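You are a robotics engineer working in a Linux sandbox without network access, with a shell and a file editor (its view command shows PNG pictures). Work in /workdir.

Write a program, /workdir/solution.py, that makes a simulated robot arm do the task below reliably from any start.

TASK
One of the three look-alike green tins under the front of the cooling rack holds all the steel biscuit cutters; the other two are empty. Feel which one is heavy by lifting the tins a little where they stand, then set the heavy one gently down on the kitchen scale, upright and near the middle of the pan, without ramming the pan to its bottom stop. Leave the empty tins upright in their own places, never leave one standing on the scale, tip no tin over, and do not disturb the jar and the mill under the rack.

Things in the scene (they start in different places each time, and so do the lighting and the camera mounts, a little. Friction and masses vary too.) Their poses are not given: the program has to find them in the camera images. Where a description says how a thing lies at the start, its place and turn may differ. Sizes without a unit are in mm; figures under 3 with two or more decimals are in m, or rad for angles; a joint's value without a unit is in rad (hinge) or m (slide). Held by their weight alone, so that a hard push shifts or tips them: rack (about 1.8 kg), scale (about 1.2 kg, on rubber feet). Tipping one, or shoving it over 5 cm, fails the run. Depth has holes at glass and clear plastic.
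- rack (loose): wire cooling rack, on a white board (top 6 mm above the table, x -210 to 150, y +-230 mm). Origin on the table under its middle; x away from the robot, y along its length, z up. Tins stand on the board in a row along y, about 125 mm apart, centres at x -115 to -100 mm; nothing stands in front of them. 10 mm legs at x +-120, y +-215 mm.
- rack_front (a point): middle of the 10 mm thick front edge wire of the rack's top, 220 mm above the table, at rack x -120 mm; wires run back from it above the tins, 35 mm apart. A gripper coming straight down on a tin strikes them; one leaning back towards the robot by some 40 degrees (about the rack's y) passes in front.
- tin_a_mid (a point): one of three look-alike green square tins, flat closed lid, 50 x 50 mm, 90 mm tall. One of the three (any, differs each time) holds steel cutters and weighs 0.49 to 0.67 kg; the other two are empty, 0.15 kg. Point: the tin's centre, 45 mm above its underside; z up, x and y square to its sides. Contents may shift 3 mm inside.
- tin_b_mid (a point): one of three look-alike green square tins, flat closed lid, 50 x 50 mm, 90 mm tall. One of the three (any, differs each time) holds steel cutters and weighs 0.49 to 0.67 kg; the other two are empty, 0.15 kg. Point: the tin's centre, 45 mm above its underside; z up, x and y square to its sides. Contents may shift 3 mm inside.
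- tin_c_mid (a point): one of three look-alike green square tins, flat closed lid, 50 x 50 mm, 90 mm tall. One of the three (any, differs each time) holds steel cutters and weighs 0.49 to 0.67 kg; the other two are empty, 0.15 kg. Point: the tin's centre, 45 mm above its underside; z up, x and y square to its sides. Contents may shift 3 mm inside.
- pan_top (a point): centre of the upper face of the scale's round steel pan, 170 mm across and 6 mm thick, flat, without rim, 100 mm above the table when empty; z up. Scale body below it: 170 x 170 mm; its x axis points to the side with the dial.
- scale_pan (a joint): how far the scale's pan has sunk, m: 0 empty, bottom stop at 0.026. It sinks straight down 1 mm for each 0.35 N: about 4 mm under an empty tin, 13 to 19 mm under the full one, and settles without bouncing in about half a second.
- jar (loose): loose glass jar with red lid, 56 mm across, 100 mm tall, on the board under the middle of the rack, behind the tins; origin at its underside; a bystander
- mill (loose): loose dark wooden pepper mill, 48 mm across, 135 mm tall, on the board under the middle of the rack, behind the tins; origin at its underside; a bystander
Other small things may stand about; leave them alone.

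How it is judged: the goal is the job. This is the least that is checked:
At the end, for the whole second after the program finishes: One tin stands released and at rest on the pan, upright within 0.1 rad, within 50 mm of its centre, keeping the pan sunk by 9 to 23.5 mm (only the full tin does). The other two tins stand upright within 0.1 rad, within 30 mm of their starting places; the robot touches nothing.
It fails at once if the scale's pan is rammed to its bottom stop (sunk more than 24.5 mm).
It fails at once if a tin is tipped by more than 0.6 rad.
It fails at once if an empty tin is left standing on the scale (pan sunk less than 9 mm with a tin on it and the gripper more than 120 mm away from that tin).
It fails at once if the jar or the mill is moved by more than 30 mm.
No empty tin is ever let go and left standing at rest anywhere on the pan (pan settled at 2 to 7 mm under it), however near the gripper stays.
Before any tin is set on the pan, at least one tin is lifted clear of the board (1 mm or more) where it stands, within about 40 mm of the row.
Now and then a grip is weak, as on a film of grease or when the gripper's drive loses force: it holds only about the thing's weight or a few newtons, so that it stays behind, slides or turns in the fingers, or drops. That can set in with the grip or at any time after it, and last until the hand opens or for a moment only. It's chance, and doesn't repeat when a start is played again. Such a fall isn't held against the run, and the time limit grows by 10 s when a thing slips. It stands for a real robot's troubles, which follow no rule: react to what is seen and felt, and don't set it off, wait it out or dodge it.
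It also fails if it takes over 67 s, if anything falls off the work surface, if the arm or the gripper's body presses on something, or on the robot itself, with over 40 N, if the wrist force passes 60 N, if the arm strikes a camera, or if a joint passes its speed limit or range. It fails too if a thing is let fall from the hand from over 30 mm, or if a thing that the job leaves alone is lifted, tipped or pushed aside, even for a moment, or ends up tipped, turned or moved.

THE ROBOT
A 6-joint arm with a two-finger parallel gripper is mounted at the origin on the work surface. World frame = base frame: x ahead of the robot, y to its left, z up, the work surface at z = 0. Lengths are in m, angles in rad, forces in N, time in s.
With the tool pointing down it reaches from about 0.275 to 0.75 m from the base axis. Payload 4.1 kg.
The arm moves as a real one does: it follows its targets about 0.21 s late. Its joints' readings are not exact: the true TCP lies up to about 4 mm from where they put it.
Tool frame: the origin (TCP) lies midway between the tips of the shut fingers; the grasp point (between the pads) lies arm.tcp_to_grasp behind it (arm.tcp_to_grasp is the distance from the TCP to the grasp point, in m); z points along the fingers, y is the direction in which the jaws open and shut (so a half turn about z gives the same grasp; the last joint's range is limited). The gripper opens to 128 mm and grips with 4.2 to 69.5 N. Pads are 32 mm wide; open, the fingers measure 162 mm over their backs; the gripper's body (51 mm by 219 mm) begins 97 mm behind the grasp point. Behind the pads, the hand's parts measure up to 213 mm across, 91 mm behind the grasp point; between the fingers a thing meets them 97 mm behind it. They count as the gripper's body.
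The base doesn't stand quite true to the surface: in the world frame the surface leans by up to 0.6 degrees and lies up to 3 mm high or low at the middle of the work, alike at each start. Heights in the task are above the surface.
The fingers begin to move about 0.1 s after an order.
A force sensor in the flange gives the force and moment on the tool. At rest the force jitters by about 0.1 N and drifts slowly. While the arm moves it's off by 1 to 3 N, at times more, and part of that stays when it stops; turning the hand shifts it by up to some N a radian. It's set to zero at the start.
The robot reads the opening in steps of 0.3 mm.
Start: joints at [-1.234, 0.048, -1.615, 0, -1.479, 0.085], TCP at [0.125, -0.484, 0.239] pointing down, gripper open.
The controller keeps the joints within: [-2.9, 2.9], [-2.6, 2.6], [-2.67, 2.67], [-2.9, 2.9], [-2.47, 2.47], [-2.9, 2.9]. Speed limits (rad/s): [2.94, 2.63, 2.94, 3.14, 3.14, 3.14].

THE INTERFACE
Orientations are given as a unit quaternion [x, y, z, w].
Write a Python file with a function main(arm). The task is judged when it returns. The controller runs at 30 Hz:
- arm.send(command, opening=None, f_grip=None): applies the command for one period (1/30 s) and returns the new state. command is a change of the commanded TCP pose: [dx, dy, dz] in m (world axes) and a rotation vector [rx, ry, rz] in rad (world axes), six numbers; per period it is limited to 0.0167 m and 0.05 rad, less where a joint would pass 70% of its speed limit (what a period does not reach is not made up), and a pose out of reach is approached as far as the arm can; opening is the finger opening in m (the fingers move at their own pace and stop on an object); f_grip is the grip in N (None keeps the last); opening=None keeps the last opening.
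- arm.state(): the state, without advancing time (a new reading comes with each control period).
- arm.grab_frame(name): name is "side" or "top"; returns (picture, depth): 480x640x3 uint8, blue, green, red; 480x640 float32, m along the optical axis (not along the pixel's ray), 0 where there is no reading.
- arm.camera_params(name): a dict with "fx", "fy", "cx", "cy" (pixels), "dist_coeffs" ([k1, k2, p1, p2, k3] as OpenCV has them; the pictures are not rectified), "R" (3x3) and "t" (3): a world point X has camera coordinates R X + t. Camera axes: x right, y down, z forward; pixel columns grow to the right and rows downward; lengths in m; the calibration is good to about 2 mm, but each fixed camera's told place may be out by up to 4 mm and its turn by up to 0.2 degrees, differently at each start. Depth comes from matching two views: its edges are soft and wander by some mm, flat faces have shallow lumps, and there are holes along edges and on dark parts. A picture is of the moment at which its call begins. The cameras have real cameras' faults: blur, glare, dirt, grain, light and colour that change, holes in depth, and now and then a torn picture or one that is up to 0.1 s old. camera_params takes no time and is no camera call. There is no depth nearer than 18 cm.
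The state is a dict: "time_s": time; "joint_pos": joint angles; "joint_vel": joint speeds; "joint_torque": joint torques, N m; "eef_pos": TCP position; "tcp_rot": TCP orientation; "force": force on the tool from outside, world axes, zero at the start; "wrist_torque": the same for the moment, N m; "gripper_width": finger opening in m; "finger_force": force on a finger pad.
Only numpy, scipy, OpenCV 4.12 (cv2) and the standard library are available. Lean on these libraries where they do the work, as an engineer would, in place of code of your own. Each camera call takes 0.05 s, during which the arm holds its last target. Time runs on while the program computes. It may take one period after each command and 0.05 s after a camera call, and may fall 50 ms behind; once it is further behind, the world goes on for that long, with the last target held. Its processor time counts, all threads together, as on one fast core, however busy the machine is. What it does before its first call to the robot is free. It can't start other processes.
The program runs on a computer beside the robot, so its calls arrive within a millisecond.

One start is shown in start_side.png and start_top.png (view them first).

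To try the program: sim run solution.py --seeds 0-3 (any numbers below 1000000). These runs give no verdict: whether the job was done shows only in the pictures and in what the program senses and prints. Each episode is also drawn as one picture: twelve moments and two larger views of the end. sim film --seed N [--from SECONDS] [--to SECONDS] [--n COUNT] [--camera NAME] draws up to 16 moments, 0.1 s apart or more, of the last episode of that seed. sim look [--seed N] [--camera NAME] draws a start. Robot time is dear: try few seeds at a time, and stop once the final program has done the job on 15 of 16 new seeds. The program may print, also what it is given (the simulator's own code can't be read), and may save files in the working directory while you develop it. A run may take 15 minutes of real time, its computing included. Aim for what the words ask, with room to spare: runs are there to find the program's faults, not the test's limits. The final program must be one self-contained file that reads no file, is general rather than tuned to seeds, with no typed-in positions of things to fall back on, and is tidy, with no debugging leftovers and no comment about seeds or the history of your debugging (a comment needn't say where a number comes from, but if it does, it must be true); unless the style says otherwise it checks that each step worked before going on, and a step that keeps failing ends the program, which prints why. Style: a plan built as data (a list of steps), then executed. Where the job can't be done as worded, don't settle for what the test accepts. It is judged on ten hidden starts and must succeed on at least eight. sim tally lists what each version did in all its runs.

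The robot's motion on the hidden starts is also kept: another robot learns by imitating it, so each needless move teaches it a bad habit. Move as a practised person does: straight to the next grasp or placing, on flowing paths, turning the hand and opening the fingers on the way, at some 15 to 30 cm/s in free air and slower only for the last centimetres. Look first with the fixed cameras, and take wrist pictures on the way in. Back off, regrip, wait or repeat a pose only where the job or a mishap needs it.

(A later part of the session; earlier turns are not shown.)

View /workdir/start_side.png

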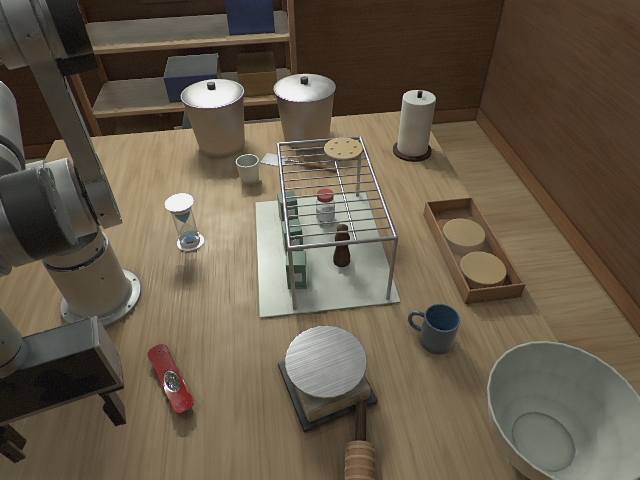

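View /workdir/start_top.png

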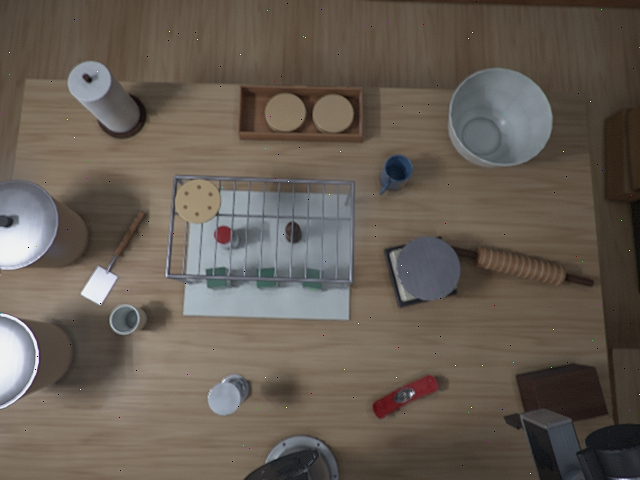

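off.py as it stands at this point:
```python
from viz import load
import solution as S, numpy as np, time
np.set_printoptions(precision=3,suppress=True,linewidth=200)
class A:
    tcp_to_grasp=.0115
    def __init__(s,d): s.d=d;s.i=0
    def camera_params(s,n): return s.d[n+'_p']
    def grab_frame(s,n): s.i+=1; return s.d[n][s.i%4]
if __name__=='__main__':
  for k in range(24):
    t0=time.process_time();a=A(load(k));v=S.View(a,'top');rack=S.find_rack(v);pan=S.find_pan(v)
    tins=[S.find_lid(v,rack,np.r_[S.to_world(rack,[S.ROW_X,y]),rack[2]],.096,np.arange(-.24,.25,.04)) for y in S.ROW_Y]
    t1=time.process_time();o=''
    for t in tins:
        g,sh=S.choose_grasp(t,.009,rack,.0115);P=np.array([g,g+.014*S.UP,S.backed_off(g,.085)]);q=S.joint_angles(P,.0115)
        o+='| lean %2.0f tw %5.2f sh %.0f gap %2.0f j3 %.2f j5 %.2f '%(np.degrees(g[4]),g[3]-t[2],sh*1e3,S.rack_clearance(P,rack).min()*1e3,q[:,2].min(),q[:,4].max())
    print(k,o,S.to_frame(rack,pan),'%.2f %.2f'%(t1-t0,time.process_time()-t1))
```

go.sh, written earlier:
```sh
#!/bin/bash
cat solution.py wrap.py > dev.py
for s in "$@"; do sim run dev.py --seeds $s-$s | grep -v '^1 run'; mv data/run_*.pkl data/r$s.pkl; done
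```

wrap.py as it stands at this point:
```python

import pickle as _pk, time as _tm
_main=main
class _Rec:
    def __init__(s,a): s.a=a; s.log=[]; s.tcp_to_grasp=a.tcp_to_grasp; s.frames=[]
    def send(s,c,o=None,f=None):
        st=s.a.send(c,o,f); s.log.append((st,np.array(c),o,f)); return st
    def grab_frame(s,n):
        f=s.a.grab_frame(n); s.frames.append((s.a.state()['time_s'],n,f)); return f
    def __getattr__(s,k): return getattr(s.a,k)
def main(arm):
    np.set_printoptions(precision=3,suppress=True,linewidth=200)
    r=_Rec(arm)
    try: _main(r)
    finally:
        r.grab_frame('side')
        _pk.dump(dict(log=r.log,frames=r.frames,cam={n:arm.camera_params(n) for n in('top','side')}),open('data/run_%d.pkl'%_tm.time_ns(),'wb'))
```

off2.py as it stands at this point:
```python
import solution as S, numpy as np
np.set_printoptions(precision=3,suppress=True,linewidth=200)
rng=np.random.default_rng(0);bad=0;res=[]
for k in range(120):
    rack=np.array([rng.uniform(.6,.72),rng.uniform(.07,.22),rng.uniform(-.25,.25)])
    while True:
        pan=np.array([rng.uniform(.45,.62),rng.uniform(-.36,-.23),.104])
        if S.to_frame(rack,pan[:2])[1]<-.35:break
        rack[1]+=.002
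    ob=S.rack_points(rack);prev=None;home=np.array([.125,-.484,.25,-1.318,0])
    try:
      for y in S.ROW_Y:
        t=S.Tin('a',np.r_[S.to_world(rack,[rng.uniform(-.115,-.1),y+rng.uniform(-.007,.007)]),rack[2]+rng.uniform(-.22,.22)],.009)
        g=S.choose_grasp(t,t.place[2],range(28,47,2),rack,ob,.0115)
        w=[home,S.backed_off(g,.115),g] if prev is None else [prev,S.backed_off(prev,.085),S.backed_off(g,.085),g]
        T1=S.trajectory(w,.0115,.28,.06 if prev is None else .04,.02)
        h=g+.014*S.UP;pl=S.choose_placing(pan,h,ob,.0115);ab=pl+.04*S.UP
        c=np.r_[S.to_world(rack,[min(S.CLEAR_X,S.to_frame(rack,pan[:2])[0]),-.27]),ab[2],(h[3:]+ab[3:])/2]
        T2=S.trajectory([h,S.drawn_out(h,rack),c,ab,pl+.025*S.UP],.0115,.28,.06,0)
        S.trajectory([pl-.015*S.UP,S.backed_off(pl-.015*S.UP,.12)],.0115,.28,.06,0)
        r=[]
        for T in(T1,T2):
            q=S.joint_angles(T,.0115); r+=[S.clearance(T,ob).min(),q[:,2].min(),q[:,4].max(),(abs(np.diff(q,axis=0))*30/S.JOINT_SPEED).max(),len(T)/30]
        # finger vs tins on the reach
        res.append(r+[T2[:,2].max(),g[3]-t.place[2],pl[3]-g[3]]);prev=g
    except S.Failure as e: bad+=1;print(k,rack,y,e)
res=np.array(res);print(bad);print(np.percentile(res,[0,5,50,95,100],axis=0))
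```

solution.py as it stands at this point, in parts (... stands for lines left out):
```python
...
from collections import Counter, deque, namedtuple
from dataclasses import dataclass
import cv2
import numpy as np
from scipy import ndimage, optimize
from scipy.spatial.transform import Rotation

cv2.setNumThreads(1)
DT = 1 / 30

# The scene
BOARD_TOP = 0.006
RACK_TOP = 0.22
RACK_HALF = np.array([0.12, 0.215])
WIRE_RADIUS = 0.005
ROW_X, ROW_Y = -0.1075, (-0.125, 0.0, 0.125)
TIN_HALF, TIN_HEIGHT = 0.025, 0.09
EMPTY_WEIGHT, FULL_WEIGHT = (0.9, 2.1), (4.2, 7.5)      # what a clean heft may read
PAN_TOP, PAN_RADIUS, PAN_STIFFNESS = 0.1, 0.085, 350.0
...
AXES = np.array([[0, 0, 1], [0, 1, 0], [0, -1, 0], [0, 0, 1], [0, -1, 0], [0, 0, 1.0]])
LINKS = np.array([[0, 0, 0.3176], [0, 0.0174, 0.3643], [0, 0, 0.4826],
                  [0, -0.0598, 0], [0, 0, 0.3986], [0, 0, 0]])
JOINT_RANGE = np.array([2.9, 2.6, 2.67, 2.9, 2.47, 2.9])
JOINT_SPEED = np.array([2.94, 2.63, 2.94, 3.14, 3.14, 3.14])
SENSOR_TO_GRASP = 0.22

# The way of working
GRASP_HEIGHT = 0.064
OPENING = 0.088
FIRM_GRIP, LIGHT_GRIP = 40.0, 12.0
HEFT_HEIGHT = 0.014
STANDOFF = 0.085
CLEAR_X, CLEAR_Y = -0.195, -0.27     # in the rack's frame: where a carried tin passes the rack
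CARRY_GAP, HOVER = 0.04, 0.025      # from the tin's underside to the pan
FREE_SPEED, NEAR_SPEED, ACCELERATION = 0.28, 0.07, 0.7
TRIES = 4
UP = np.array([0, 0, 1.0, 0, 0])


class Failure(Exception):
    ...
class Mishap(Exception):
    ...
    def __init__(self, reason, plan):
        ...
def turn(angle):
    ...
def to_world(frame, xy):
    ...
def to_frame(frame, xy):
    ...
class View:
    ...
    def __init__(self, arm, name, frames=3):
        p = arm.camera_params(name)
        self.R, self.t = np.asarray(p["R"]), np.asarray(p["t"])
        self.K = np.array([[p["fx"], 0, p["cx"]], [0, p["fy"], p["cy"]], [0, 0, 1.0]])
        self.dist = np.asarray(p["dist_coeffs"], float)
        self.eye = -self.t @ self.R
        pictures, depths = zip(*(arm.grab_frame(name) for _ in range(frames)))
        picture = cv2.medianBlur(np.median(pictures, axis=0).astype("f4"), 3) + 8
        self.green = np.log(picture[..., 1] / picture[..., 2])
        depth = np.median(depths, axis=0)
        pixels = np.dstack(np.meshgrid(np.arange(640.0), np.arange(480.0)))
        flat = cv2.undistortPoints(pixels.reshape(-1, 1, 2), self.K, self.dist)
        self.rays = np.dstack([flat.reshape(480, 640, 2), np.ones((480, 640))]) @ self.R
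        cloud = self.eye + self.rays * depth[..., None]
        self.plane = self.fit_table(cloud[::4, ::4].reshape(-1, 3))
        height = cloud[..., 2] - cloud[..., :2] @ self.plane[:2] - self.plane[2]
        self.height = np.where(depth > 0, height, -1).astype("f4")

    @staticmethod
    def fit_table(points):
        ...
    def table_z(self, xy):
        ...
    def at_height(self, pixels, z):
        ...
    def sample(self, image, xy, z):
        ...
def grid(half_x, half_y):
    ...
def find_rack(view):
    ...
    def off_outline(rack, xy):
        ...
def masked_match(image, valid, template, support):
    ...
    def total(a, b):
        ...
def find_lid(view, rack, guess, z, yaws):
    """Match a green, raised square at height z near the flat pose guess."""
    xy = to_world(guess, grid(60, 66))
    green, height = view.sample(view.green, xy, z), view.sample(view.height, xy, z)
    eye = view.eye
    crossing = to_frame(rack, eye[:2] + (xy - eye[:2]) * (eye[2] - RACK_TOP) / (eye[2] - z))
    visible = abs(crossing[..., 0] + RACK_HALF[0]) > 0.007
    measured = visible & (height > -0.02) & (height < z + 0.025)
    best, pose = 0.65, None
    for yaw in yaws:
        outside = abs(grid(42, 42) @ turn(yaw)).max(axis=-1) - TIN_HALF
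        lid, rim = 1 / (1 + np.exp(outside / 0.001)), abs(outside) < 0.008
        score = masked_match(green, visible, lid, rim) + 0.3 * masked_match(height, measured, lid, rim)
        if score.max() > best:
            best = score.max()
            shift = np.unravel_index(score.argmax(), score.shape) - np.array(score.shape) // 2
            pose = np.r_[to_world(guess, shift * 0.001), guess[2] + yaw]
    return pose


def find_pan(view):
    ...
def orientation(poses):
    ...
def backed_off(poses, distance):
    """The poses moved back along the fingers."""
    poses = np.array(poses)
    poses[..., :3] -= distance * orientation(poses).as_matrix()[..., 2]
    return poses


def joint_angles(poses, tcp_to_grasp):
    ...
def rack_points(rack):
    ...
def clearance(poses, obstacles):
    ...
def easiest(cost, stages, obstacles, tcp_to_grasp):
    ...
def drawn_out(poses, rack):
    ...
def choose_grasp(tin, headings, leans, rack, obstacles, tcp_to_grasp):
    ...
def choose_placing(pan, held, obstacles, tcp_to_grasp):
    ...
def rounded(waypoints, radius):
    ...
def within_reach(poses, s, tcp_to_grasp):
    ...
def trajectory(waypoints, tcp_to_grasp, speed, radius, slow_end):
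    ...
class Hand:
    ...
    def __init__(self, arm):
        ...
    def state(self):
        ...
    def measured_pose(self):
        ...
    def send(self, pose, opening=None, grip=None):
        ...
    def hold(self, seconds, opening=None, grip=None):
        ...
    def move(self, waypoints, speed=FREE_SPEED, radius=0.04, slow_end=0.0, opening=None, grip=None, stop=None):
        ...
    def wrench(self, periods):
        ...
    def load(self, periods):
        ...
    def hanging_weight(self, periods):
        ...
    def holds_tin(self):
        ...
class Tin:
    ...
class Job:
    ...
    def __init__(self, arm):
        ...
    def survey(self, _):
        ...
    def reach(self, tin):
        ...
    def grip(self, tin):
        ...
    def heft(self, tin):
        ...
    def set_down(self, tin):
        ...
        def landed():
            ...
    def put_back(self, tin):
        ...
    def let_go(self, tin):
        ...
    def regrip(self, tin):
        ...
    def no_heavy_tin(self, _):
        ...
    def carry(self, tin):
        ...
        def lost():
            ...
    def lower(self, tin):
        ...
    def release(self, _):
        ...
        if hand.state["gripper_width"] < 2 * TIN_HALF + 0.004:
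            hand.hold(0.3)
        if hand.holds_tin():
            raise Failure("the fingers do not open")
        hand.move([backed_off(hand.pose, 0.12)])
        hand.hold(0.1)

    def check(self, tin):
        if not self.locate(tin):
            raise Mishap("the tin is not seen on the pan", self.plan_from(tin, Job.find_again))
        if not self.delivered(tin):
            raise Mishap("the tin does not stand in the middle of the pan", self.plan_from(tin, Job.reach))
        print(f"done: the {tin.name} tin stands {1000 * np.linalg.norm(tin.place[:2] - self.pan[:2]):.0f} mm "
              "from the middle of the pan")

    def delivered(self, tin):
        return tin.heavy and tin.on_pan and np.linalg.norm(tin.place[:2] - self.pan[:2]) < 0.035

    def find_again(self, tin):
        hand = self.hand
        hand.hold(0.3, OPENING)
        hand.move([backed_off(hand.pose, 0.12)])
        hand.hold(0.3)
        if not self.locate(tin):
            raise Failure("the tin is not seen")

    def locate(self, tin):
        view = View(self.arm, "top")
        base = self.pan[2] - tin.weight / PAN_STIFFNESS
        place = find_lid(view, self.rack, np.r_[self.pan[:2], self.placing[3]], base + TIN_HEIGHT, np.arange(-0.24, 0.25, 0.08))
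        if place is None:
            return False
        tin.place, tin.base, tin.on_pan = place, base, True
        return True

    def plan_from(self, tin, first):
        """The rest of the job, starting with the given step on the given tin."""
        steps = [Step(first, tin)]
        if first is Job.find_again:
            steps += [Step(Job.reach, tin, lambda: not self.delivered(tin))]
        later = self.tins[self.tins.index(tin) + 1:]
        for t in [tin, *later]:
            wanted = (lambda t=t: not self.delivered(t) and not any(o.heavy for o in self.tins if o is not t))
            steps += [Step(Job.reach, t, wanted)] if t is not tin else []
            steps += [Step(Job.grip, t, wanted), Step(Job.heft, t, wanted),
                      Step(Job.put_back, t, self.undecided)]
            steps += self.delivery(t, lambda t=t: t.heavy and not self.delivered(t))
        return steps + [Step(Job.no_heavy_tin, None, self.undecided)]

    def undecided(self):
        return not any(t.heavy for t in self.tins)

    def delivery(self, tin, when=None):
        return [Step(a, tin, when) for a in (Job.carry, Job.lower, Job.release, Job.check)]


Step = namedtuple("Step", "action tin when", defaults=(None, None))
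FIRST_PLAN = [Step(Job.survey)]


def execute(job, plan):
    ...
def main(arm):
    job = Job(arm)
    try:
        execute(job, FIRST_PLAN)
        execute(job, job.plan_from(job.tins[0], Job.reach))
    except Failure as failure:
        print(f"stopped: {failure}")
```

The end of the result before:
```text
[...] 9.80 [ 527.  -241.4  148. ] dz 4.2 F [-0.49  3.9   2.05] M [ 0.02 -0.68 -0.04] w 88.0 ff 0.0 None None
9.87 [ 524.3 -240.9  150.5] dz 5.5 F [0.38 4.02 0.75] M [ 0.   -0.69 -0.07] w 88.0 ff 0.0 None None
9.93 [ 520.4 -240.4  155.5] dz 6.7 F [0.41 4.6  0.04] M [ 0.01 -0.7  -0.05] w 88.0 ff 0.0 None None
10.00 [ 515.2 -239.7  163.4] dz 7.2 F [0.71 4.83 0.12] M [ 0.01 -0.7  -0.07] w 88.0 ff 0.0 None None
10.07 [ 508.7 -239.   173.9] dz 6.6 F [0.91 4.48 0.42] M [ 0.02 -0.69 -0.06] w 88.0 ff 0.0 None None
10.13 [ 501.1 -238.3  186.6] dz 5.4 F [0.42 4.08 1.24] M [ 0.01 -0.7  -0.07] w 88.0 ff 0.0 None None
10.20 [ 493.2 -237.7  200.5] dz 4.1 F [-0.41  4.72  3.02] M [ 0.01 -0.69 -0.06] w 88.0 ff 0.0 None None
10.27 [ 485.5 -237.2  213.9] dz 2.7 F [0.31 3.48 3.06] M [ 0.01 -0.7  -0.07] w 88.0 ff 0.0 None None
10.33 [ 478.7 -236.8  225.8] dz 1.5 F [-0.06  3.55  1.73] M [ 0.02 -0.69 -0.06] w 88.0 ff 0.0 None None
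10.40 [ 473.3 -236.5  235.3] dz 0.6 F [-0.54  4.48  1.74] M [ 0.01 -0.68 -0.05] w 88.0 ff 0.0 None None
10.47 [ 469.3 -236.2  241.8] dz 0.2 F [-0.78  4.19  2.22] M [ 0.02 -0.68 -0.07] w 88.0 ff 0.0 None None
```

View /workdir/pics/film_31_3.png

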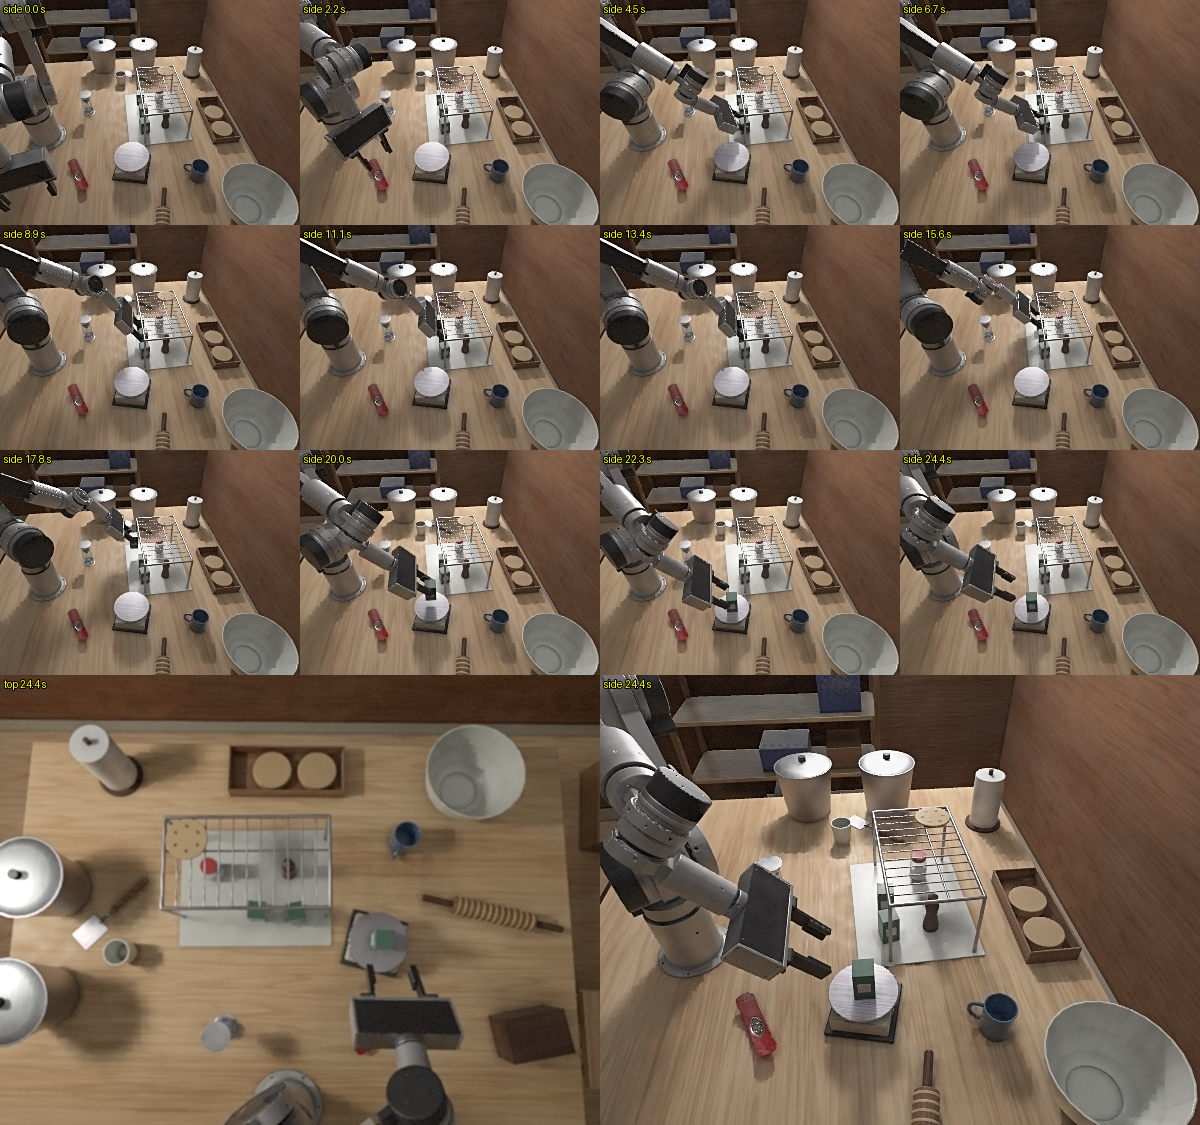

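```bash
cd /workdir; python3 - <<'E'
s=open('wrap.py').read()
s=s.replace("        st=s.a.send(c,o,f)","""        t=s.a.state()['time_s']
        if DROP and DROP<=t<DROP+0.25: o=0.056; s.was=True
        elif getattr(s,'was',0): s.was=False; o=0.0 if o is None else o
        st=s.a.send(c,o,f)""")
open('wrap.py','w').write(s)
E
sed -i 's/^cat solution.py wrap.py > dev.py/(cat solution.py; echo "DROP=${DROP:-0}"; cat wrap.py) > dev.py/' go.sh
DROP=18.3 ./go.sh 4; DROP=6.7 ./go.sh 1; DROP=11.2 ./go.sh 5; DROP=12.2 ./go.sh 6
python3 -c "
import pickle,cv2,numpy as np
r=[]
for s in (4,1,5,6):
    F=pickle.load(open(f'data/r{s}.pkl','rb'))['frames']
    r.append(np.hstack([cv2.resize(F[-2][2][0][200:420,200:480],None,fx=2,fy=2),cv2.resize(F[-1][2][0][200:420,150:430],None,fx=2,fy=2)]))
cv2.imwrite('m1.png',np.vstack(r))"
```

View /workdir/m1.png

```text
seed 4: ran (21.57 s, 0.82 s of it while the program computed)
  peaks (forces smoothed over 0.04 s; joint_speed as a share of its limit): {'wrist_N': 11.78, 'joint_speed': 0.45}
  printed:
    right tin: 1.6 N
    middle tin: 1.5 N
    left tin: 6.1 N
    done: the left tin stands 6 mm from the middle of the pan
seed 4 drawn, picture: /workdir/pics/film_35_4.png
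seed 1: ran (10.42 s, 0.83 s of it while the program computed)
  peaks (forces smoothed over 0.04 s; joint_speed as a share of its limit): {'wrist_N': 7.4, 'joint_speed': 0.32}
  printed:
    right tin: 6.7 N
    carry: the tin was lost on the way 7.2083
    stopped: the tin is not seen
seed 1 drawn, picture: /workdir/pics/film_36_1.png
seed 5: ran (14.92 s, 0.81 s of it while the program computed)
  peaks (forces smoothed over 0.04 s; joint_speed as a share of its limit): {'wrist_N': 13.31, 'joint_speed': 0.41}
  printed:
    right tin: 1.5 N
    middle tin: 5.0 N
    carry: the tin was lost on the way 11.7167
    stopped: the tin is not seen
seed 5 drawn, picture: /workdir/pics/film_37_5.png
seed 6: ran (15.93 s, 0.82 s of it while the program computed)
  peaks (forces smoothed over 0.04 s; joint_speed as a share of its limit): {'wrist_N': 12.9, 'joint_speed': 0.44}
  printed:
    right tin: 1.6 N
    middle tin: 5.5 N
    carry: the tin was lost on the way 12.725
seed 6 drawn, picture: /workdir/pics/film_38_6.png
```

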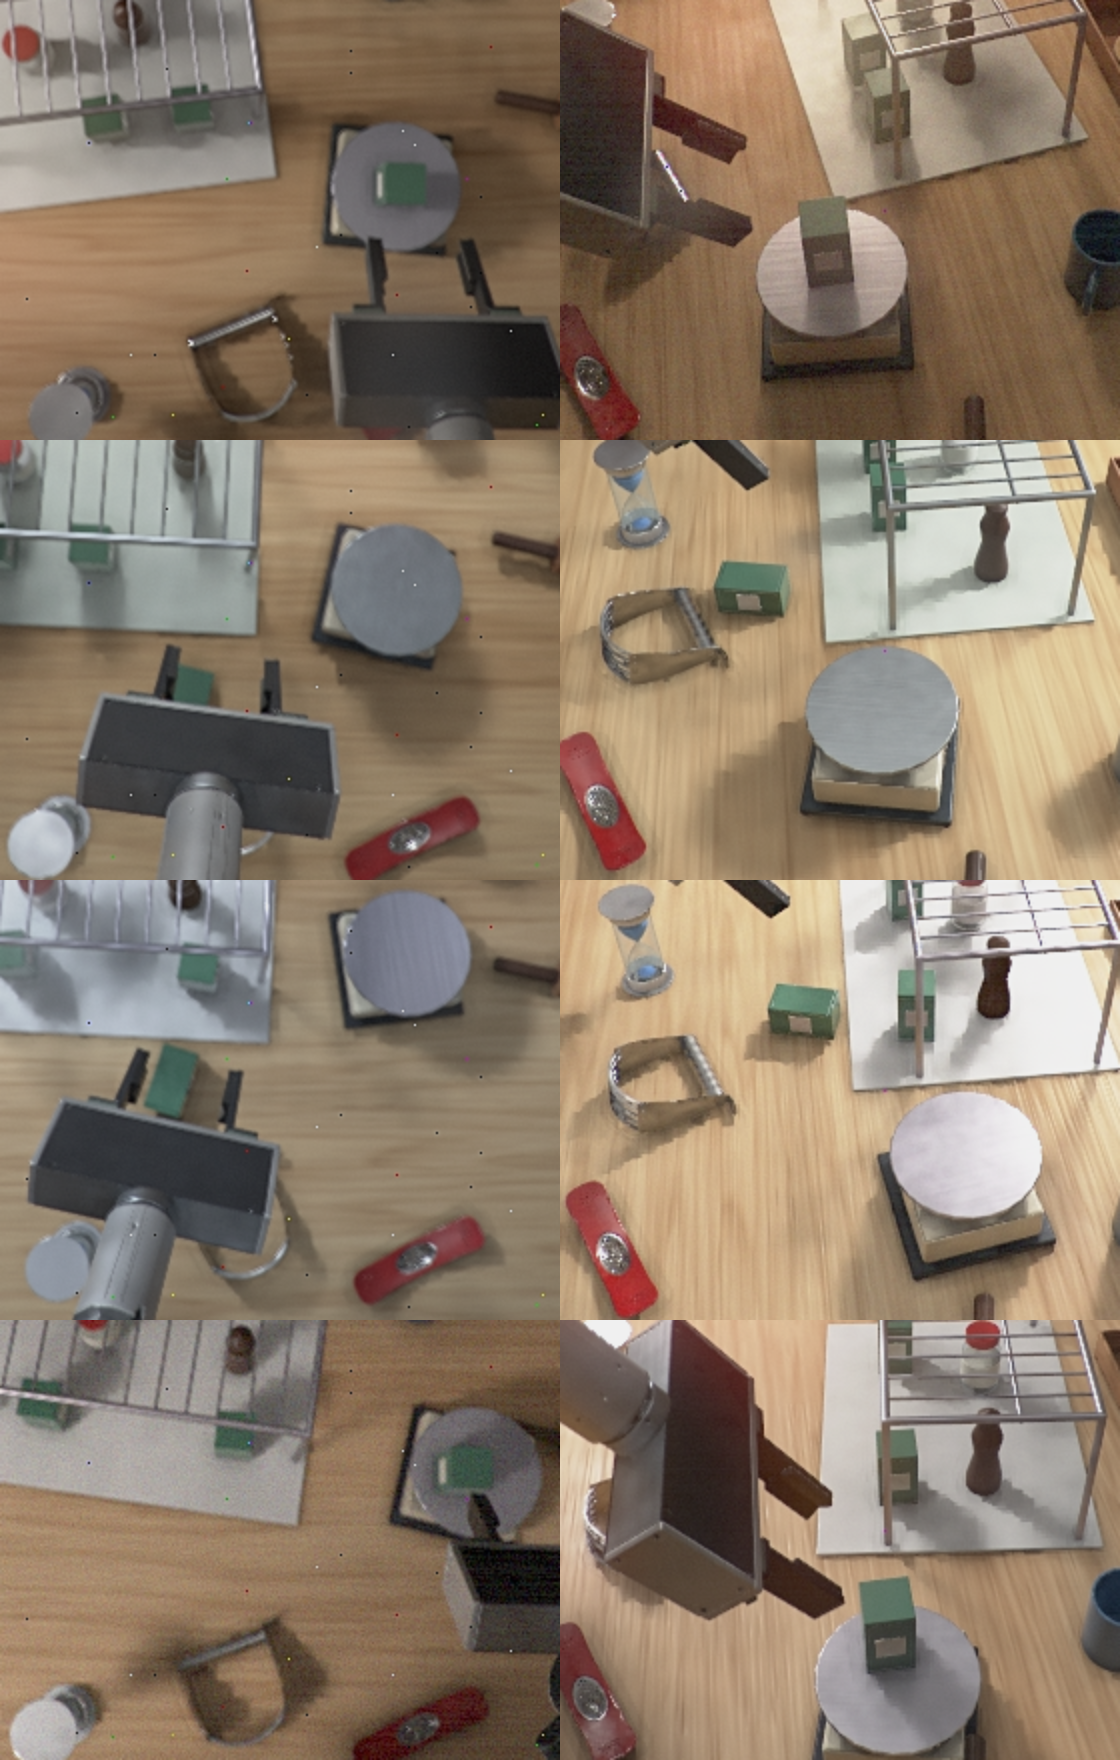

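```bash
cd /workdir; python3 -c "
import pickle,cv2,numpy as np
r=[]
for s,(u,v),(u2,v2) in ((1,(246,274),(295,322)),(5,(272,266),(285,300)),(6,(314,350),(432,273)),(4,(283,320),(400,291))):
    F=pickle.load(open(f'data/r{s}.pkl','rb'))['frames']
    top=np.median([f[2][0] for f in F[-4:-1]],0).astype('u1')
    r.append(np.vstack([cv2.resize(a,None,fx=7,fy=7,interpolation=cv2.INTER_CUBIC) for a in (F[-1][2][0][v-30:v+30,u-30:u+30],top[v2-30:v2+30,u2-30:u2+30])]))
cv2.imwrite('m1.png',np.hstack(r))"; sim film --seed 5 --from 11.1 --to 12.2 --n 12
```

View /workdir/m1.png

```text
picture: /workdir/pics/part_1_5.png
```

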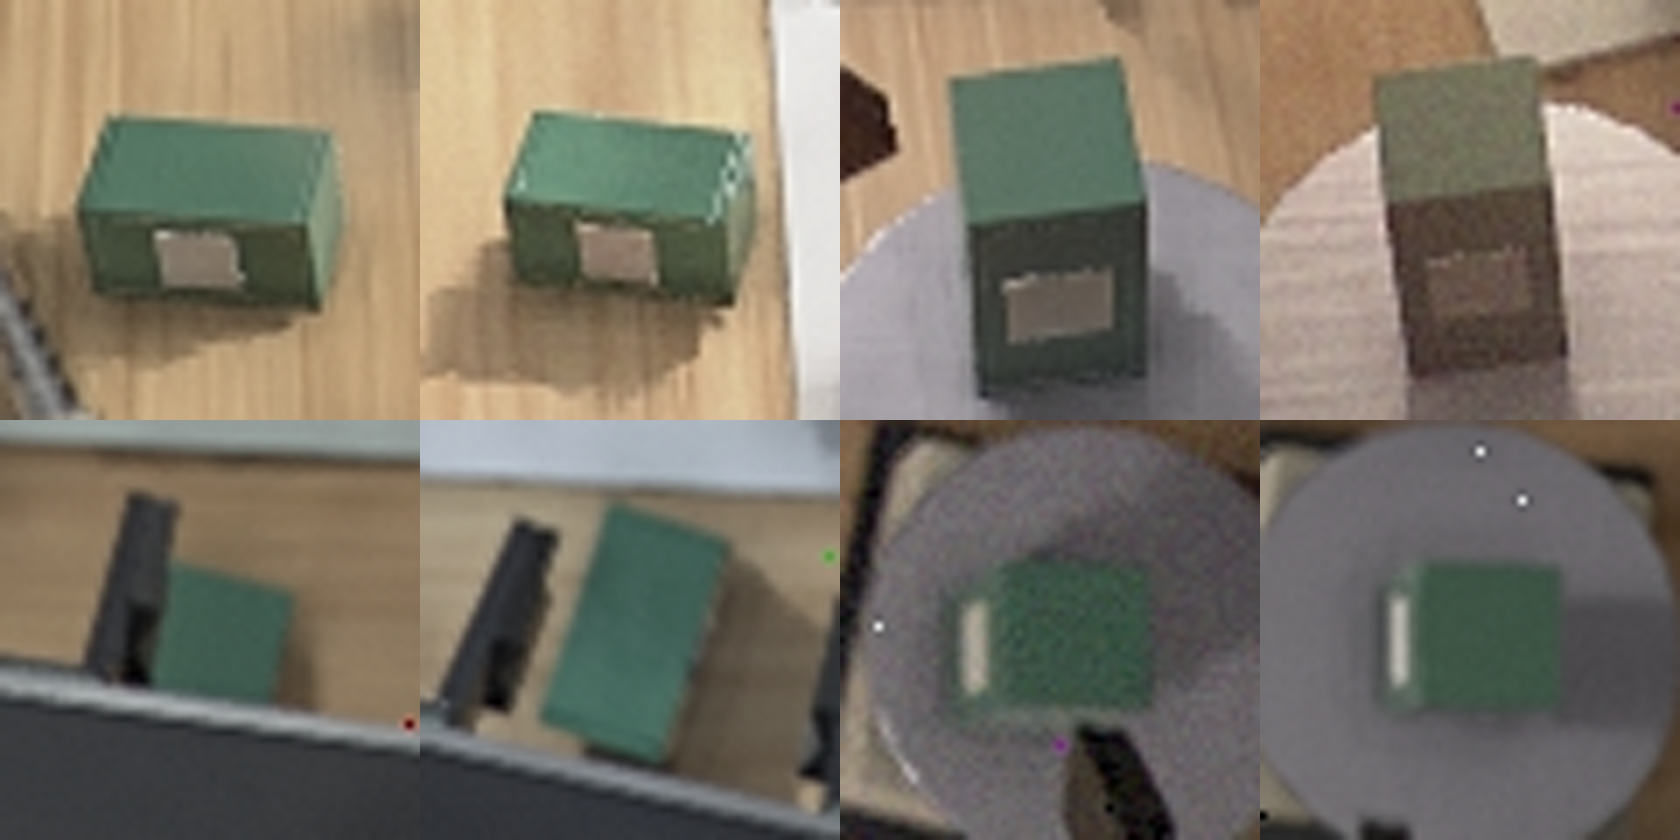

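```bash
cd /workdir; python3 - <<'E'
s=open('solution.py').read()
s=s.replace("CLEAR_X, CLEAR_Y = -0.195, -0.27","CLEAR_X, CLEAR_Y = -0.183, -0.28")
s=s.replace('''        self.height = np.where(depth > 0, height, -1).astype("f4")
''','''        self.height = np.where(depth > 0, height, -1).astype("f4")
        self.cloud = np.dstack([cloud[..., :2], self.height])
''')
s=s.replace('''    return pose


def find_pan''','''    if pose is None:
        return None
    lid_height = view.sample(view.height, to_world(pose, grid(20, 20)), z)
    return pose if np.mean(abs(lid_height - z) < 0.02) > 0.12 else None


def find_new_thing(view, before):
    """Place and height of the greenest tin-sized thing that has appeared since the view before."""
    raised = (view.height > before.height + 0.03) & (before.height > -0.02) & (view.height < 0.22)
    labels, count = ndimage.label(ndimage.binary_opening(raised, np.ones((5, 5))))
    neutral = np.median(view.green[abs(view.height) < 0.01])
    best, found = neutral + 0.2, None
    for blob in (labels == label for label in range(1, count + 1)):
        green = np.median(view.green[blob])
        if 150 < blob.sum() < 2500 and green > best:
            top = np.percentile(view.height[blob], 75)
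            best, found = green, (view.at_height(blob & (view.height > top - 0.015), top).mean(axis=0), top)
    return found


def find_pan''')
a=s.index('    def check(self'); b=s.index('    def plan_from')
s=s[:a]+'''    def check(self, tin):
        view = View(self.arm, "top")
        z = self.pan[2] - tin.weight / PAN_STIFFNESS + TIN_HEIGHT
        place = find_lid(view, self.rack, np.r_[self.pan[:2], self.hand.pose[3]], z, np.arange(-0.3, 0.31, 0.1))
        if place is None:
            raise Mishap("the tin is not seen in the middle of the pan", self.plan_from(tin, Job.find_again))
        tin.place, tin.on_pan = place, True

    def find_again(self, tin):
        """Let go, clear the camera's view, and find where the tin stands now."""
        hand = self.hand
        hand.hold(0.3, OPENING)
        hand.move([backed_off(hand.pose, 0.12), self.home], radius=0.06)
        view = View(self.arm, "top")
        place = find_lid(view, self.rack, tin.place, tin.base + TIN_HEIGHT, np.arange(-0.4, 0.41, 0.05))
        if place is None:
            found = find_new_thing(view, self.first_view)
            if found is None:
                raise Mishap("the tin is not seen", self.plan_from(tin, Job.find_again))
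            xy, top = found
            tin.on_pan = np.linalg.norm(xy - self.pan[:2]) < PAN_RADIUS
            if tin.on_pan:
                floor = PAN_TOP - tin.weight / PAN_STIFFNESS
            else:
                floor = BOARD_TOP * np.all(abs(to_frame(self.rack, xy) - BOARD_MIDDLE) < BOARD_HALF)
            if top - floor < TIN_HEIGHT - 0.018:
                raise Failure("the tin has fallen on its side, and its lid cannot be told from its bottom")
            tin.base = view.table_z(xy) + floor
            place = find_lid(view, self.rack, np.r_[xy, self.rack[2]], tin.base + TIN_HEIGHT,
                             np.arange(-0.8, 0.8, 0.06))
            if place is None:
                raise Mishap("the tin's lid is not seen", self.plan_from(tin, Job.find_again))
        tin.place = place
        if not self.delivered(tin):
            tin.grasp = choose_grasp(tin, place[2] + np.pi / 2 * np.arange(-1, 2), range(16, 47, 5), self.rack,
                                     self.obstacles_near(tin, view), self.arm.tcp_to_grasp)

    def obstacles_near(self, tin, view):
        """The rack, and whatever else stands around the tin; depth under the wires is too ragged to use."""
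        points = view.cloud[::3, ::3].reshape(-1, 3)
        distance = np.linalg.norm(points[:, :2] - tin.place[:2], axis=1)
        under_rack = np.all(abs(to_frame(self.rack, points[:, :2])) < RACK_HALF + 0.02, axis=1)
        points = points[(distance > 0.055) & (distance < 0.2) & (points[:, 2] > tin.base + 0.02) & ~under_rack]
        return np.vstack([self.rack_points, points[::len(points) // 200 + 1]])

    def delivered(self, tin):
        return tin.heavy and tin.on_pan and np.linalg.norm(tin.place[:2] - self.pan[:2]) < 0.035

'''+s[b:]
s=s.replace("BOARD_TOP = 0.006\n","BOARD_TOP, BOARD_MIDDLE, BOARD_HALF = 0.006, (-0.03, 0.0), (0.18, 0.23)\n")
s=s.replace('''        print(f"stopped: {failure}")
''','''        print(f"stopped: {failure}")
        return
    tin = next(t for t in job.tins if t.heavy)
    offset = np.linalg.norm(tin.place[:2] - job.pan[:2])
    print(f"done: the {tin.name} tin stands {1000 * offset:.0f} mm from the middle of the pan")
''')
open('solution.py','w').write(s)
s=open('off2.py').read()
s=s.replace("-.27])","S.CLEAR_Y])").replace("res.append(r+[","""loc=np.stack([S.to_frame(np.r_[p[:2],p[3]],ob[:,:2]) for p in T2]);dz=abs(ob[None,:,2]-(T2[:,2:3]-.019))-.045
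        gap=np.linalg.norm(np.maximum(np.dstack([abs(loc)-.025,dz]),0),axis=-1).min()-.005
        res.append(r+[gap,""")
open('off2.py','w').write(s)
E
OMP_NUM_THREADS=1 python3 off2.py
cat > off3.py <<'E'
from off import *
for k in range(24):
    a=A(load(k));v=S.View(a,'top');rack=S.find_rack(v);o=[]
    for y in S.ROW_Y:
        p=S.find_lid(v,rack,np.r_[S.to_world(rack,[S.ROW_X,y]),rack[2]],.096,np.arange(-.24,.25,.04))
        h=v.sample(v.height,S.to_world(p,S.grid(20,20)),.096);o.append(np.mean(abs(h-.096)<.02))
    print(k,np.array(o),S.find_lid(v,rack,np.r_[S.to_world(rack,[S.ROW_X,.06]),rack[2]],.096,[0]))
E
python3 off3.py
```

```text
0
[[ 0.015 -2.608 -0.781  0.174  1.867  0.013 -2.641 -0.699  0.295  2.     0.011  0.208 -0.25   0.   ]
 [ 0.017 -2.571 -0.572  0.228  1.9    0.016 -2.6   -0.636  0.363  2.133  0.015  0.208 -0.15   0.   ]
 [ 0.021 -2.471 -0.379  0.346  2.033  0.021 -2.489 -0.438  0.454  2.867  0.02   0.208 -0.     0.   ]
 [ 0.027 -2.271 -0.288  0.475  3.733  0.029 -2.272 -0.332  0.462  3.7    0.022  0.247  0.05   0.   ]
 [ 0.031 -2.02  -0.244  0.518  3.9    0.037 -2.164 -0.25   0.472  3.933  0.024  0.307  0.1    0.2  ]]
0 [0.384 0.452 0.405] None
1 [0.585 0.538 0.513] None
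2 [0.555 0.688 0.598] None
3 [0.577 0.399 0.393] None
4 [0.506 0.491 0.552] None
5 [0.66  0.675 0.606] None
6 [0.527 0.442 0.488] None
7 [0.503 0.413 0.448] None
8 [0.533 0.614 0.618] None
9 [0.445 0.628 0.705] None
10 [0.479 0.53  0.451] None
11 [0.462 0.49  0.369] None
12 [0.475 0.418 0.438] None
13 [0.566 0.442 0.452] None
14 [0.446 0.46  0.462] None
15 [0.402 0.503 0.389] None
16 [0.488 0.587 0.563] None
17 [0.507 0.472 0.697] None
18 [0.35  0.46  0.405] None
19 [0.425 0.457 0.488] None
20 [0.456 0.402 0.477] None
21 [0.376 0.331 0.354] None
22 [0.484 0.63  0.508] None
23 [0.456 0.46  0.55 ] None
```

```bash
cd /workdir; sed -i 's/-0.183, -0.28/-0.19, -0.28 /' solution.py; DROP=6.3 ./go.sh 1; DROP=11.45 ./go.sh 5; DROP=12.0 ./go.sh 6; DROP=17.2 ./go.sh 4
```

```text
seed 1: ran (22.32 s, 1.42 s of it while the program computed)
  peaks (forces smoothed over 0.04 s; joint_speed as a share of its limit): {'wrist_N': 7.6, 'joint_speed': 0.38}
  printed:
    right tin: 6.7 N
    carry: the tin was lost on the way 6.8167
    right tin: 6.5 N
    done: the right tin stands 8 mm from the middle of the pan
seed 1 drawn, picture: /workdir/pics/film_39_1.png
seed 5: ran (19.22 s, 0.81 s of it while the program computed)
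  peaks (forces smoothed over 0.04 s; joint_speed as a share of its limit): {'wrist_N': 22.99, 'joint_speed': 0.45}
  printed:
    right tin: 1.5 N
    put_back: the tin had slid in the fingers 6.3833
    right tin: 1.6 N
    middle tin: 5.0 N
    done: the middle tin stands 4 mm from the middle of the pan
seed 5 drawn, picture: /workdir/pics/film_40_5.png
seed 6: ran (25.97 s, 1.41 s of it while the program computed)
  peaks (forces smoothed over 0.04 s; joint_speed as a share of its limit): {'wrist_N': 23.99, 'joint_speed': 0.44}
  printed:
    right tin: 1.5 N
    middle tin: 5.5 N
    carry: the tin was lost on the way 12.525
    middle tin: 5.5 N
    done: the middle tin stands 5 mm from the middle of the pan
seed 6 drawn, picture: /workdir/pics/film_41_6.png
seed 4: ran (31.37 s, 1.33 s of it while the program computed)
  peaks (forces smoothed over 0.04 s; joint_speed as a share of its limit): {'wrist_N': 9.92, 'joint_speed': 0.45}
  printed:
    right tin: 1.6 N
    middle tin: 1.5 N
    left tin: 6.1 N
    carry: the tin was lost on the way 17.7083
    left tin: 6.1 N
    done: the left tin stands 4 mm from the middle of the pan
seed 4 drawn, picture: /workdir/pics/film_42_4.png
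```

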